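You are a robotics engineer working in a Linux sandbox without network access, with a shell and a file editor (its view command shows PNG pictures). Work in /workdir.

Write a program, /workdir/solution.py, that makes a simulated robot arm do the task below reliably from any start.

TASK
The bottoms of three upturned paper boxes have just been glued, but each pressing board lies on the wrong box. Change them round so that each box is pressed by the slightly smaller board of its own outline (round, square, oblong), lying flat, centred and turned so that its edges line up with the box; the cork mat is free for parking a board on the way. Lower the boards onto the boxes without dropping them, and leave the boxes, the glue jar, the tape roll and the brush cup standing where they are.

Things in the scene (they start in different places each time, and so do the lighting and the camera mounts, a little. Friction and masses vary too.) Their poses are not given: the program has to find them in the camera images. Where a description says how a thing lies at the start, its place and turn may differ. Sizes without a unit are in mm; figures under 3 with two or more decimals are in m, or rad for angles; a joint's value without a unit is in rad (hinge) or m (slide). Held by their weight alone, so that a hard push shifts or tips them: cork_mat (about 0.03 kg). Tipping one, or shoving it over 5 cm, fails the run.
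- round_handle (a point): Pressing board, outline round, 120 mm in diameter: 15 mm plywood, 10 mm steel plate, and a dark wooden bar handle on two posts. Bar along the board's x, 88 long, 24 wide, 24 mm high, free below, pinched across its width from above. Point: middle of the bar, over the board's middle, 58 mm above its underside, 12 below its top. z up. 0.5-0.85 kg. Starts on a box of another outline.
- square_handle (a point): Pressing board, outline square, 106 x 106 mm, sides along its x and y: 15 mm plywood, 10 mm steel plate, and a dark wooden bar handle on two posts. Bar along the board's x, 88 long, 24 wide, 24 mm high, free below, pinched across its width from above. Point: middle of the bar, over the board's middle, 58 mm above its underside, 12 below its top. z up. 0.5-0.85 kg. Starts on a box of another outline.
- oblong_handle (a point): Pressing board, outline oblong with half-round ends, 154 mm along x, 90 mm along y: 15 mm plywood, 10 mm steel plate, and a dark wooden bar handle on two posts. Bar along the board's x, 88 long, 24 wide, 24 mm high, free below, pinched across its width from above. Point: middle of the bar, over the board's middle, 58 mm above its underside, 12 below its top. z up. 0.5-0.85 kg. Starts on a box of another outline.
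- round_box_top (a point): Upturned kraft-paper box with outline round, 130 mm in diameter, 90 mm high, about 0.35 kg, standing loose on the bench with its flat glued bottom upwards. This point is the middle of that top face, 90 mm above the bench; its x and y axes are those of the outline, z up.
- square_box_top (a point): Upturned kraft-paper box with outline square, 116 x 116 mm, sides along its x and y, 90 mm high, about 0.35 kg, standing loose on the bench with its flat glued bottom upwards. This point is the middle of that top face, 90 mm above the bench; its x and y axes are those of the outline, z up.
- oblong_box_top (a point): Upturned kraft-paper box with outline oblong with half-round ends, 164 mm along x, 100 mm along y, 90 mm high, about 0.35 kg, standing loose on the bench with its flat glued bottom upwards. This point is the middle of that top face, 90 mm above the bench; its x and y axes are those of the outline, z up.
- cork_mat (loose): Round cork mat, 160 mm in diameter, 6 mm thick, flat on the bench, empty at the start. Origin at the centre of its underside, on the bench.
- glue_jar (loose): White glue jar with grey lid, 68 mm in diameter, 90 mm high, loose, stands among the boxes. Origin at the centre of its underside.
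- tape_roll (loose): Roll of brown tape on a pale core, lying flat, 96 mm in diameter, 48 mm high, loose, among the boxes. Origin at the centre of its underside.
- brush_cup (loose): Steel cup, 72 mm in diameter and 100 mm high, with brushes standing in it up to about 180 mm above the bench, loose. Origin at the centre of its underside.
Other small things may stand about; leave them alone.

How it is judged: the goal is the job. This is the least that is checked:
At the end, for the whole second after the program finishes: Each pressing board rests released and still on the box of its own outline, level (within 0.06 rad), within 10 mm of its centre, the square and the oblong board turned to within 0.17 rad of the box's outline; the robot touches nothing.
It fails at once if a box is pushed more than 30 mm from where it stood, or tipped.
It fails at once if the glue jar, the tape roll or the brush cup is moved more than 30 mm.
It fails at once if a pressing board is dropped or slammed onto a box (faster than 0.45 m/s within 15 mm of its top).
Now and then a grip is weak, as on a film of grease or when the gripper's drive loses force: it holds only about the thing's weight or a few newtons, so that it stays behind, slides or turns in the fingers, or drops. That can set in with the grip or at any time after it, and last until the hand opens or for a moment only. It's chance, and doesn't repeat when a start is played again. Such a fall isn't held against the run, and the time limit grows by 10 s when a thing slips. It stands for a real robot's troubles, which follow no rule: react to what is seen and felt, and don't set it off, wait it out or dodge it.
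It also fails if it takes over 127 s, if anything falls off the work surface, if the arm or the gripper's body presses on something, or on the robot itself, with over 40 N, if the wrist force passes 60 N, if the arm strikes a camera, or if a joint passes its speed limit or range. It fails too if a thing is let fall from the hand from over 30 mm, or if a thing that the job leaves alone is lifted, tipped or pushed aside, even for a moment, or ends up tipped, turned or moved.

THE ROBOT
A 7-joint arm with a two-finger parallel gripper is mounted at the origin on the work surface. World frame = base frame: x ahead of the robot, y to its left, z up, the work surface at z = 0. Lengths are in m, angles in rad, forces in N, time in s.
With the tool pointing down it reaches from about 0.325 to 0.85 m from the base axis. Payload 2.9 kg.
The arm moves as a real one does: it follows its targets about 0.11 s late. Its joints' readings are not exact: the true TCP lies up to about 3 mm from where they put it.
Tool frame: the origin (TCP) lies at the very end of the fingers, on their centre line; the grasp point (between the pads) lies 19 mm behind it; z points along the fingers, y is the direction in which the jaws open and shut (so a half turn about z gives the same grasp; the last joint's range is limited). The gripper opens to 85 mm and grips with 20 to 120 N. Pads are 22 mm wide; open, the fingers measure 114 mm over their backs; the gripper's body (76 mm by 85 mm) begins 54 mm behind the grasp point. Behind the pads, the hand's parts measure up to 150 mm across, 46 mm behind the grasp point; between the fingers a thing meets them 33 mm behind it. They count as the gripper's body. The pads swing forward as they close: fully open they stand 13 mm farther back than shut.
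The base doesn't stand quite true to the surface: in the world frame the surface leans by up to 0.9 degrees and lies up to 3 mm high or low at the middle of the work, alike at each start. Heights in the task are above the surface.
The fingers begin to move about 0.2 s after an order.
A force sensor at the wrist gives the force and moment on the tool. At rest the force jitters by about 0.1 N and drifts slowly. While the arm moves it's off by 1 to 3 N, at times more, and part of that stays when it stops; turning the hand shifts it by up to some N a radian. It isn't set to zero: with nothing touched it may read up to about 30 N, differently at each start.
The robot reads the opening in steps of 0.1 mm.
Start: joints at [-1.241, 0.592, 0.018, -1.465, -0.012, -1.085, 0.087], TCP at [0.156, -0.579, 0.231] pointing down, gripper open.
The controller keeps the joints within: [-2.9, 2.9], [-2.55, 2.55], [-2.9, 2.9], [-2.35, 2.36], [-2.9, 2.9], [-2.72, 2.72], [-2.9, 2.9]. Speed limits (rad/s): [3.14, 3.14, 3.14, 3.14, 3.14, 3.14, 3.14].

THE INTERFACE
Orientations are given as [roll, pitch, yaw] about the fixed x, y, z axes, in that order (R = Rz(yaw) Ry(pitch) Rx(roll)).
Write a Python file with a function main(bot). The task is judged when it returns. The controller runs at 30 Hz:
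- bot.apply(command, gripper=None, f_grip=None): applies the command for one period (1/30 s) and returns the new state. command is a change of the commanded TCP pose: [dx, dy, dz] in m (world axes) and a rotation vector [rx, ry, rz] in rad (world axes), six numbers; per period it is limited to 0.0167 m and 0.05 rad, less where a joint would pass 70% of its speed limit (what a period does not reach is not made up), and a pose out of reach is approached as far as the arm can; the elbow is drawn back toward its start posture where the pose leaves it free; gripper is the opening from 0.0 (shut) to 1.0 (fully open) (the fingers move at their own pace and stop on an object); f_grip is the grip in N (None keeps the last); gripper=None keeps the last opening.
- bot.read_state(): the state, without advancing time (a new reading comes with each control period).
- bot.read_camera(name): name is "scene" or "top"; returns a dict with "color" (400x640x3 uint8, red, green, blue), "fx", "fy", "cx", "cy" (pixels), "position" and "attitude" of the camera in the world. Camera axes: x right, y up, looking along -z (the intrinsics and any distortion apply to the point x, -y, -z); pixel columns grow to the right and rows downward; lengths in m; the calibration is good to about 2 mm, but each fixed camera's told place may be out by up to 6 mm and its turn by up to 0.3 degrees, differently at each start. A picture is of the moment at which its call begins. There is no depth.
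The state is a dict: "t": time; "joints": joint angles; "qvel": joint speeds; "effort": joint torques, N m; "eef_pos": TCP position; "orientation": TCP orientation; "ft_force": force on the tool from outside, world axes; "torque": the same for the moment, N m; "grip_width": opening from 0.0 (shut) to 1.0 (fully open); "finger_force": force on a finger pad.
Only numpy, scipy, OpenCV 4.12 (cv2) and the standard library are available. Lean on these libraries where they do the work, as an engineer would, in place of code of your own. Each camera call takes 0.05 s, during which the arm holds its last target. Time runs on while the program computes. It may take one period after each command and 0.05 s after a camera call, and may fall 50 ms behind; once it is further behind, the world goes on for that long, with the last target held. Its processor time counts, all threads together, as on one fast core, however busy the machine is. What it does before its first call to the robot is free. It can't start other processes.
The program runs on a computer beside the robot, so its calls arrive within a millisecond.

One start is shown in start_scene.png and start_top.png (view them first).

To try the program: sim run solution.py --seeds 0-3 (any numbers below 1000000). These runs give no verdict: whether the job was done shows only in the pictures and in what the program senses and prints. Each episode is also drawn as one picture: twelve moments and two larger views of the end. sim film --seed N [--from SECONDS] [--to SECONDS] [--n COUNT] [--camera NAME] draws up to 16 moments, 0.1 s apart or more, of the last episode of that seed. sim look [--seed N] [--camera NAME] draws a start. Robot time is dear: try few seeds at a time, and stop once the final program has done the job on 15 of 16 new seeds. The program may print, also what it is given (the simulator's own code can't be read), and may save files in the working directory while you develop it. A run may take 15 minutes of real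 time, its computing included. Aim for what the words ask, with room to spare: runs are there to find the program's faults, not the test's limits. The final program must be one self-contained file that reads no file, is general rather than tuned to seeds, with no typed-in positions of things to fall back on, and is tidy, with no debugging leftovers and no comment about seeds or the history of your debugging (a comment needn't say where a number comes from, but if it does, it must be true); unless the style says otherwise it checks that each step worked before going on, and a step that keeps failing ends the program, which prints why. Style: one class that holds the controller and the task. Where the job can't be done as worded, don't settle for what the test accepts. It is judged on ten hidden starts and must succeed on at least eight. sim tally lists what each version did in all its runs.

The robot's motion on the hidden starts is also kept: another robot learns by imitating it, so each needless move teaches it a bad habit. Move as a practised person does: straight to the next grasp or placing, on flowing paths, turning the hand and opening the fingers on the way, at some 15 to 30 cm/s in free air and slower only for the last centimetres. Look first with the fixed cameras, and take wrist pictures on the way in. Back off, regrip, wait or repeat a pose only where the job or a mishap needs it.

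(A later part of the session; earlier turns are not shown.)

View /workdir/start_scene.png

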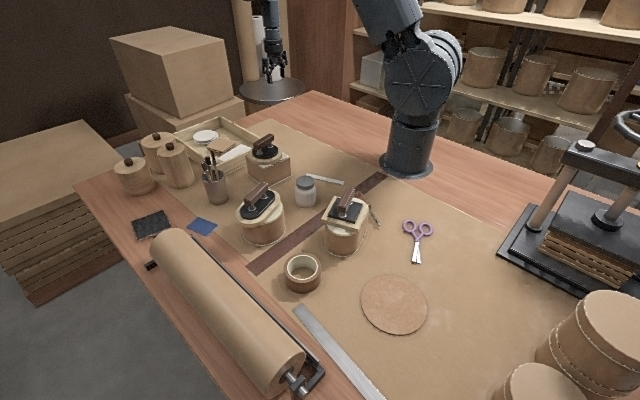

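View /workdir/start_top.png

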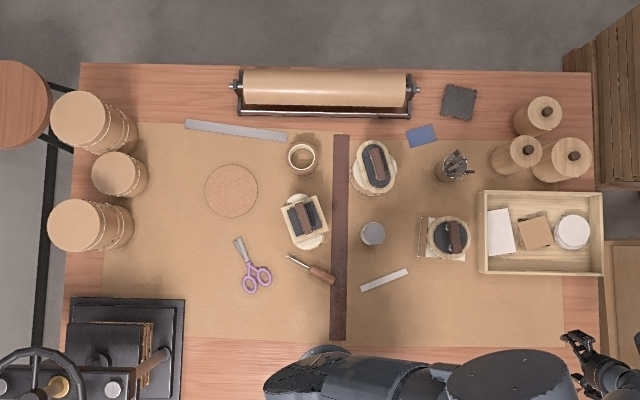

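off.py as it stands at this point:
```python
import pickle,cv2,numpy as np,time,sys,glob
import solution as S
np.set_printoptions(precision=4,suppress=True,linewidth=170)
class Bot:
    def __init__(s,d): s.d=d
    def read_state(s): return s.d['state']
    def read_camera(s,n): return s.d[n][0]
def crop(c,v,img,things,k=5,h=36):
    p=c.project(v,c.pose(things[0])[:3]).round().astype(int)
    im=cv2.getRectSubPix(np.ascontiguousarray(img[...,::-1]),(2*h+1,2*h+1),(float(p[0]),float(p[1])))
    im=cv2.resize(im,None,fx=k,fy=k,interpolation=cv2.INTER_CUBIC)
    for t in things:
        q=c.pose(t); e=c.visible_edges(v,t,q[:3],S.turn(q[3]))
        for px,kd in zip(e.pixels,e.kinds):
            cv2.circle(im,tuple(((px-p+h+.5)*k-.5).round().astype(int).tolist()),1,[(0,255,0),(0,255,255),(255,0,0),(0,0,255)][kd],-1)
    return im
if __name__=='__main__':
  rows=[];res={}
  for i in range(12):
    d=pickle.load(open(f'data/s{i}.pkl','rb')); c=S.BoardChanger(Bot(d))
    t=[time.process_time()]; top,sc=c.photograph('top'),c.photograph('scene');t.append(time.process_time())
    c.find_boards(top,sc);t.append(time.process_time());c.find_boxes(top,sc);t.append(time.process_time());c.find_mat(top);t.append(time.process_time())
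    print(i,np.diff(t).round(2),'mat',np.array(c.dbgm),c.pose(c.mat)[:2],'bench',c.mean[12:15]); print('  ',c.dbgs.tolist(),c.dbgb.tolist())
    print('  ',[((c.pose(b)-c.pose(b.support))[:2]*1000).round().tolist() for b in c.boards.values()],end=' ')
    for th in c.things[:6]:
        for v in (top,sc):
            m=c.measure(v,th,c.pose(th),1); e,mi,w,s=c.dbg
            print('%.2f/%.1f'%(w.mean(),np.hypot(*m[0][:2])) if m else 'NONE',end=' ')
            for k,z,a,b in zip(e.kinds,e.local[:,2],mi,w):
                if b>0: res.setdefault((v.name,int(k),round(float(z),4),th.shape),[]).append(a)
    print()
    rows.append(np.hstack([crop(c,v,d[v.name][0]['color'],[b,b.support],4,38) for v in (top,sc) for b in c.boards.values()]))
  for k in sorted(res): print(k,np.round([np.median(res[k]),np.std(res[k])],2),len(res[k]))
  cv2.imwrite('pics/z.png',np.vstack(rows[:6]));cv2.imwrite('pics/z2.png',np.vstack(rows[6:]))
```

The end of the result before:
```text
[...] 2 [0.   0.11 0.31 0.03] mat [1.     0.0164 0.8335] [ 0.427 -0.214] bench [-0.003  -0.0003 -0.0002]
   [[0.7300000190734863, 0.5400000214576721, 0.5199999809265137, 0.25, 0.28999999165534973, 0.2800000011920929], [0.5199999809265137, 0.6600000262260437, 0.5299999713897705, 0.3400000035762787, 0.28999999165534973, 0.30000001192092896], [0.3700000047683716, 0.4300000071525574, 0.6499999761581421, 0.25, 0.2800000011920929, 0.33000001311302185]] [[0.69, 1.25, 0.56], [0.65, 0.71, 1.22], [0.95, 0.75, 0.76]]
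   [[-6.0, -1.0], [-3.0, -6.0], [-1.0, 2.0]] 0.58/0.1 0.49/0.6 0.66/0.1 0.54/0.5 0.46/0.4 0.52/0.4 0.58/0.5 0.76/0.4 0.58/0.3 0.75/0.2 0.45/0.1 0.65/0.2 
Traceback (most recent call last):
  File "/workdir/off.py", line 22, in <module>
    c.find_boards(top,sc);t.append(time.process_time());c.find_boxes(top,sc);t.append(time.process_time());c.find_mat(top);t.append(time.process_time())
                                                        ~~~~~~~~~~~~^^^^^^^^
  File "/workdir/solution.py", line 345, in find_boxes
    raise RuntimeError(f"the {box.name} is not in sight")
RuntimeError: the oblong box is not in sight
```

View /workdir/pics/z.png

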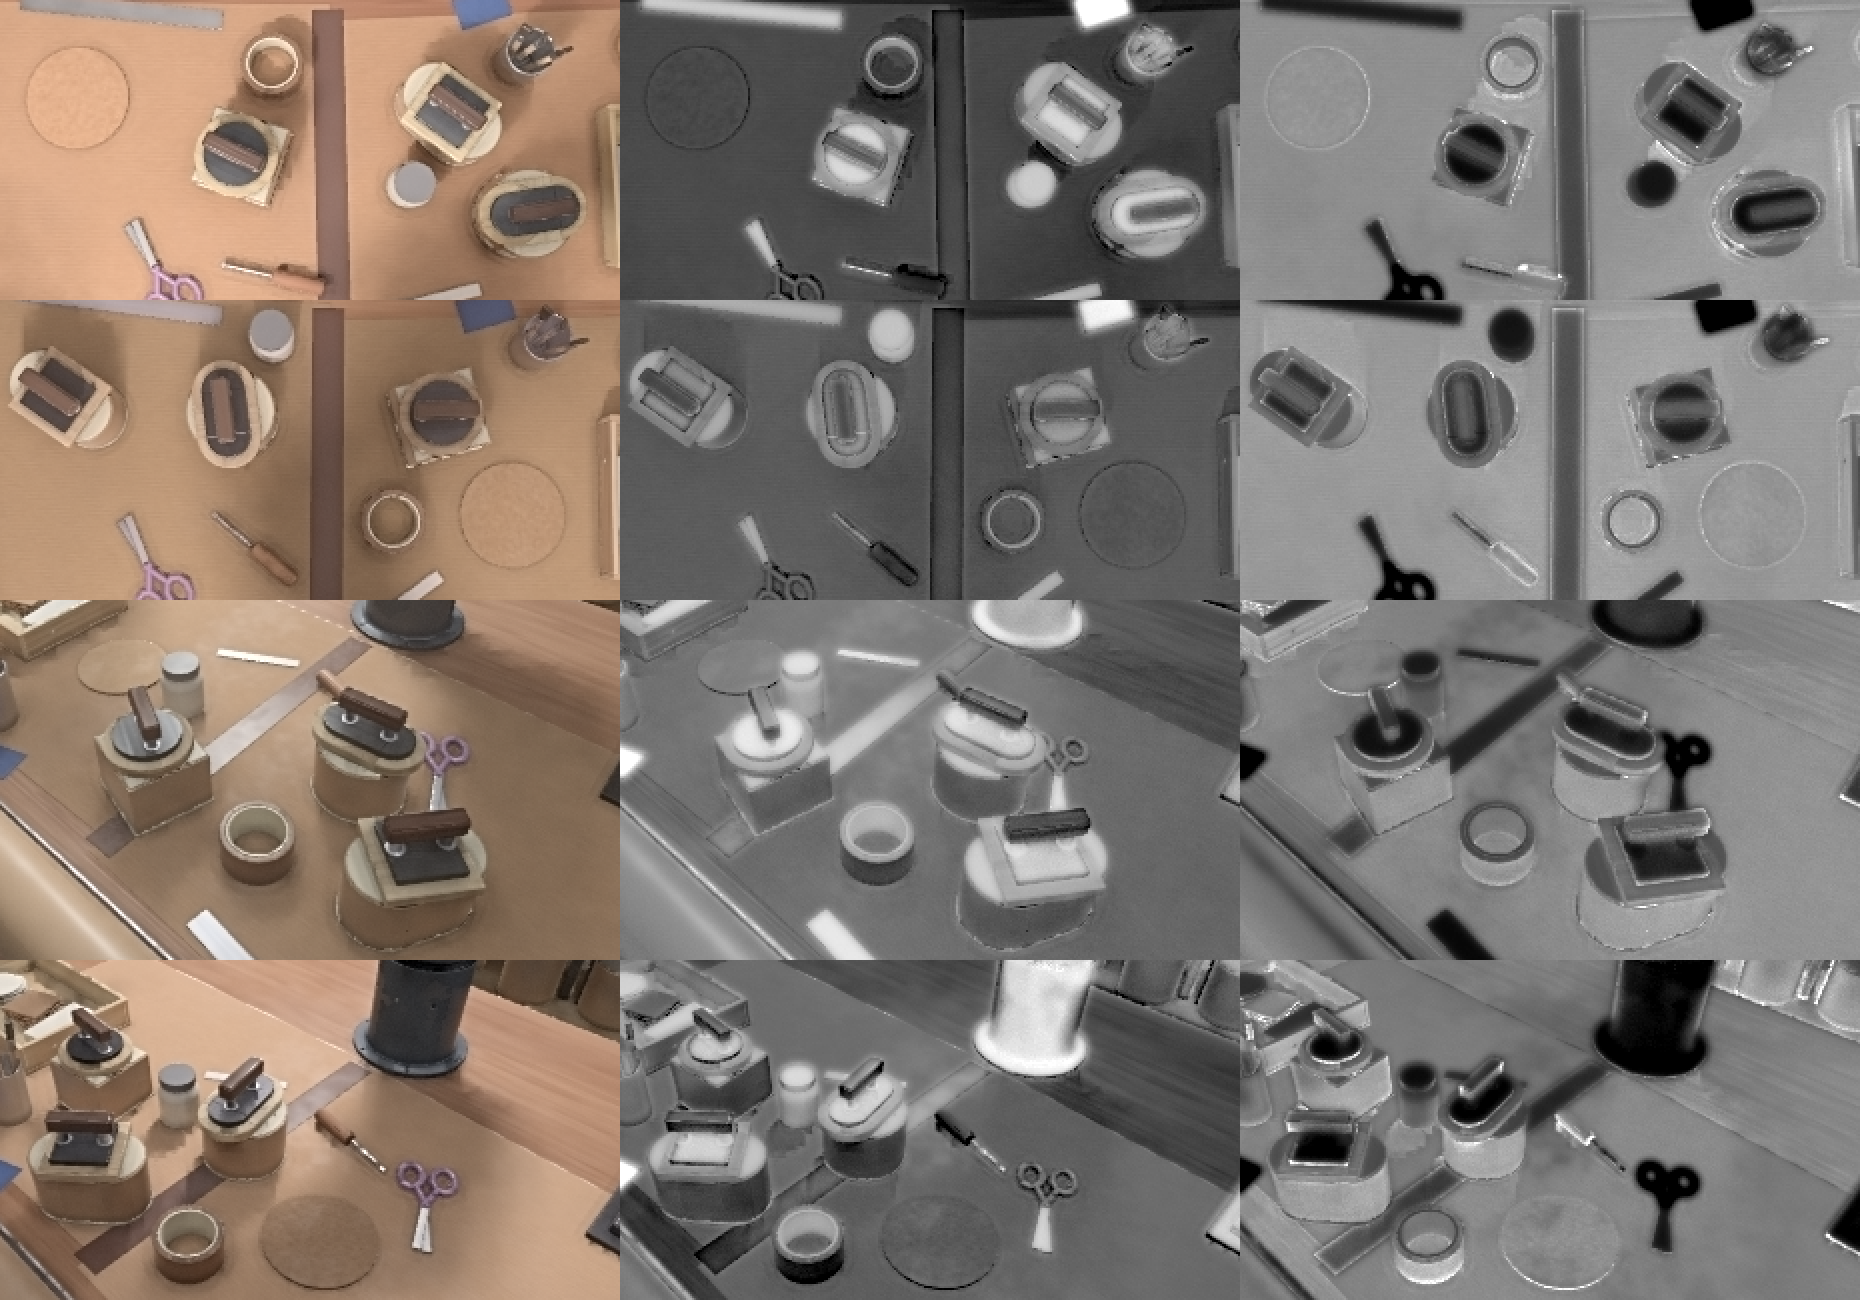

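```bash
cd /workdir; python3 - <<'E'
s=open('off.py').read()
s=s.replace("    c.find_boards(top,sc);t","    try: c.find_boards(top,sc);t").replace("    print(i,np.diff","    except RuntimeError as ex: print(i,ex); continue\n    print(i,np.diff")
s=s.replace("c.dbgs.tolist()","(c.dbgs*100).astype(int).tolist()")
open('off.py','w').write(s)
E
python3 off.py
```

View /workdir/pics/z.png

```text
0 [0.01 0.12 0.33 0.05] mat [0.9818 0.0154 0.7168] [0.496 0.149] bench [ 0.0002  0.0084 -0.0079]
   [[60, 84, 40, 26, 28, 30], [78, 57, 38, 33, 26, 28], [48, 46, 80, 24, 32, 41]] [[0.62, 1.04, 0.59], [0.54, 0.51, 0.97], [1.16, 0.76, 0.7]]
   [[2.0, 3.0], [-0.0, 3.0], [-7.0, 5.0]] 0.77/0.1 0.51/0.3 0.77/0.3 0.50/0.2 0.67/0.3 0.54/0.4 0.65/0.3 0.59/0.1 0.53/0.1 0.64/0.1 0.56/0.6 0.55/0.5 
1 [0.02 0.12 0.33 0.04] mat [1.     0.0137 0.7546] [0.604 0.371] bench [-0.0007  0.0045 -0.0003]
   [[30, 35, 71, 23, 52, 30], [33, 33, 54, 33, 63, 25], [36, 76, 38, 22, 33, 30]] [[0.71, 1.02, 0.58], [0.76, 0.82, 1.2], [0.91, 0.68, 0.77]]
   [[1.0, 5.0], [-3.0, 5.0], [3.0, 5.0]] 0.54/0.2 0.43/0.8 0.68/0.4 0.51/0.5 0.66/0.1 0.51/0.2 0.45/0.1 0.36/0.3 0.40/0.4 0.65/0.1 0.58/0.2 0.57/0.4 
2 [0.01 0.12 0.32 0.04] mat [1.     0.0164 0.8335] [ 0.427 -0.214] bench [-0.003  -0.0003 -0.0002]
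   [[73, 54, 52, 25, 29, 28], [52, 66, 52, 34, 29, 30], [37, 43, 65, 25, 28, 33]] [[0.69, 1.25, 0.56], [0.65, 0.71, 1.22], [0.95, 0.75, 0.76]]
   [[-6.0, -1.0], [-3.0, -6.0], [-1.0, 2.0]] 0.58/0.1 0.49/0.6 0.66/0.1 0.54/0.5 0.46/0.4 0.52/0.4 0.58/0.5 0.76/0.4 0.58/0.3 0.75/0.2 0.45/0.1 0.65/0.2 
3 the oblong box is not in sight
4 [0.01 0.15 0.34 0.03] mat [1.     0.0167 0.7236] [ 0.562 -0.193] bench [-0.0006 -0.0031 -0.0012]
   [[35, 45, 41, 21, 64, 30], [35, 63, 41, 33, 48, 28], [38, 36, 51, 20, 35, 26]] [[0.75, 1.09, 0.58], [0.6, 0.61, 1.2], [1.2, 0.68, 0.75]]
   [[2.0, 2.0], [3.0, -3.0], [-3.0, 3.0]] 0.55/0.1 0.47/0.2 0.53/0.4 0.60/0.1 0.57/0.3 0.52/0.4 0.59/0.2 0.71/0.1 0.61/0.5 0.65/0.4 0.70/0.0 0.55/1.0 
5 [0.   0.13 0.35 0.03] mat [0.9948 0.0144 0.736 ] [0.484 0.089] bench [-0.0016 -0.0066  0.0004]
   [[41, 67, 24, 60, 34, 22], [40, 50, 30, 73, 31, 23], [58, 38, 33, 37, 31, 23]] [[0.55, 1.28, 0.54], [0.66, 0.72, 1.12], [1.0, 0.55, 0.68]]
   [[1.0, 6.0], [4.0, -3.0], [-5.0, -0.0]] 0.48/0.3 0.45/0.8 0.70/0.1 0.60/0.1 0.71/0.3 0.49/1.4 0.53/0.2 0.52/0.2 0.72/0.2 0.69/0.4 0.62/0.2 0.67/0.2 
6 [0.   0.13 0.35 0.03] mat [0.9993 0.0147 0.7632] [ 0.421 -0.31 ] bench [-0.0009 -0.0002 -0.0072]
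   [[33, 21, 45, 51, 28, 16], [31, 32, 58, 36, 30, 16], [41, 20, 36, 25, 54, 30]] [[0.58, 1.07, 0.51], [0.54, 0.67, 1.16], [1.2, 0.63, 0.71]]
   [[-0.0, 5.0], [-2.0, -3.0], [-5.0, 4.0]] 0.38/0.2 0.44/0.2 0.57/0.1 0.43/0.2 0.52/0.0 0.52/0.1 0.62/0.2 0.65/0.1 0.46/0.2 0.63/0.1 0.60/0.3 0.54/0.1 
7 [0.   0.12 0.33 0.03] mat [1.     0.0142 0.7658] [0.571 0.302] bench [-0.0008 -0.0164  0.0001]
   [[32, 26, 31, 80, 56, 41], [38, 34, 31, 58, 71, 40], [42, 29, 33, 42, 41, 72]] [[0.68, 0.95, 0.62], [0.73, 0.71, 1.22], [1.17, 0.69, 0.74]]
   [[3.0, 9.0], [-1.0, -5.0], [-0.0, 5.0]] 0.66/0.3 0.46/0.3 0.65/0.2 0.54/0.4 0.59/0.2 0.46/0.6 0.60/1.0 0.67/0.4 0.46/0.9 0.66/1.1 0.67/0.2 0.63/0.3 
8 [0.01 0.12 0.34 0.04] mat [1.     0.0149 0.7664] [ 0.46  -0.304] bench [-0.0011  0.0049 -0.0052]
   [[34, 62, 84, 25, 38, 26], [31, 77, 55, 33, 37, 28], [37, 42, 42, 25, 73, 24]] [[0.62, 1.31, 0.57], [0.6, 0.62, 1.07], [1.25, 0.69, 0.9]]
   [[1.0, -1.0], [3.0, 1.0], [-1.0, 1.0]] 0.71/0.1 0.56/0.0 0.74/0.1 0.54/0.1 0.60/0.2 0.60/0.1 0.57/0.2 0.66/0.0 0.65/0.1 0.61/0.1 0.46/0.3 0.65/0.2 
9 [0.   0.13 0.38 0.04] mat [1.     0.0211 0.7912] [0.424 0.059] bench [-0.0009 -0.0044  0.0052]
   [[60, 78, 44, 24, 26, 27], [74, 55, 45, 33, 25, 26], [47, 39, 85, 22, 33, 26]] [[0.8, 1.2, 0.65], [0.57, 0.67, 1.05], [0.94, 0.7, 0.77]]
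   [[-2.0, 1.0], [4.0, -5.0], [3.0, 2.0]] 0.53/0.2 0.50/0.7 0.60/0.4 0.42/0.7 0.67/0.3 0.53/0.3 0.52/0.5 0.59/0.3 0.60/0.0 0.56/0.0 0.51/0.4 0.55/0.1 
10 [0.   0.13 0.37 0.03] mat [1.     0.0127 0.7132] [0.541 0.404] bench [-0.0021 -0.0004 -0.0027]
   [[61, 39, 24, 27, 58, 33], [47, 36, 33, 28, 69, 27], [33, 67, 23, 26, 35, 27]] [[0.64, 1.18, 0.54], [0.72, 0.7, 1.22], [1.14, 0.77, 0.72]]
   [[-6.0, 1.0], [-4.0, 6.0], [-2.0, 1.0]] 0.51/0.2 0.49/0.2 0.70/0.1 0.58/0.1 0.56/0.3 0.54/0.1 0.60/0.4 0.67/0.2 0.67/0.2 0.57/0.1 0.65/0.3 0.74/0.1 
11 [0.   0.13 0.34 0.03] mat [0.9742 0.0181 0.6968] [0.484 0.17 ] bench [0.0002 0.0065 0.0034]
   [[31, 30, 34, 64, 26, 52], [32, 36, 33, 51, 35, 66], [34, 37, 65, 39, 24, 40]] [[0.65, 1.07, 0.67], [0.76, 0.79, 1.27], [1.24, 0.69, 0.77]]
   [[3.0, -5.0], [-1.0, 1.0], [4.0, -1.0]] 0.51/0.3 0.52/0.2 0.60/0.1 0.54/0.0 0.58/0.1 0.51/0.3 0.56/0.4 0.58/0.1 0.52/0.3 0.63/0.6 0.57/0.2 0.65/0.1 
('scene', 0, 0.015, 'oblong') [-0.44  0.33] 334
('scene', 0, 0.015, 'round') [-0.36  0.37] 224
('scene', 0, 0.015, 'square') [-0.25  0.35] 302
('scene', 0, 0.025, 'oblong') [-0.12  0.25] 165
('scene', 0, 0.025, 'round') [-0.37  0.45] 175
('scene', 0, 0.025, 'square') [-0.14  0.55] 198
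('scene', 1, 0.046, 'oblong') [-0.13  0.79] 143
('scene', 1, 0.046, 'round') [-0.29  0.67] 128
('scene', 1, 0.046, 'square') [-0.44  0.76] 161
('scene', 1, 0.07, 'oblong') [-0.85  0.37] 187
('scene', 1, 0.07, 'round') [-0.34  0.51] 163
('scene', 1, 0.07, 'square') [-0.61  0.49] 191
('scene', 2, 0.09, 'oblong') [-0.13  0.58] 372
('scene', 2, 0.09, 'round') [0.15 0.58] 289
('scene', 2, 0.09, 'square') [0.02 0.62] 366
('scene', 3, 0.002, 'oblong') [-0.14  0.41] 389
('scene', 3, 0.002, 'round') [-0.24  0.35] 356
('scene', 3, 0.002, 'square') [-0.18  0.23] 410
('top', 0, 0.015, 'oblong') [-0.07  0.28] 201
('top', 0, 0.015, 'round') [-0.18  0.34] 109
('top', 0, 0.015, 'square') [-0.06  0.25] 312
('top', 0, 0.025, 'oblong') [-0.15  0.26] 427
('top', 0, 0.025, 'round') [-0.1   0.31] 277
('top', 0, 0.025, 'square') [-0.17  0.32] 287
('top', 1, 0.046, 'oblong') [-0.25  0.8 ] 135
('top', 1, 0.046, 'round') [0.11 0.73] 122
('top', 1, 0.046, 'square') [-0.41  0.63] 171
('top', 1, 0.07, 'oblong') [0.46 0.73] 164
('top', 1, 0.07, 'round') [0.1  0.61] 202
('top', 1, 0.07, 'square') [-0.04  0.63] 200
('top', 2, 0.09, 'oblong') [-0.42  0.38] 494
('top', 2, 0.09, 'round') [-0.36  0.42] 401
('top', 2, 0.09, 'square') [-0.34  0.46] 553
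('top', 3, 0.002, 'oblong') [-0.11  0.49] 337
('top', 3, 0.002, 'round') [-0.27  0.54] 195
('top', 3, 0.002, 'square') [-0.17  0.5 ] 259
```

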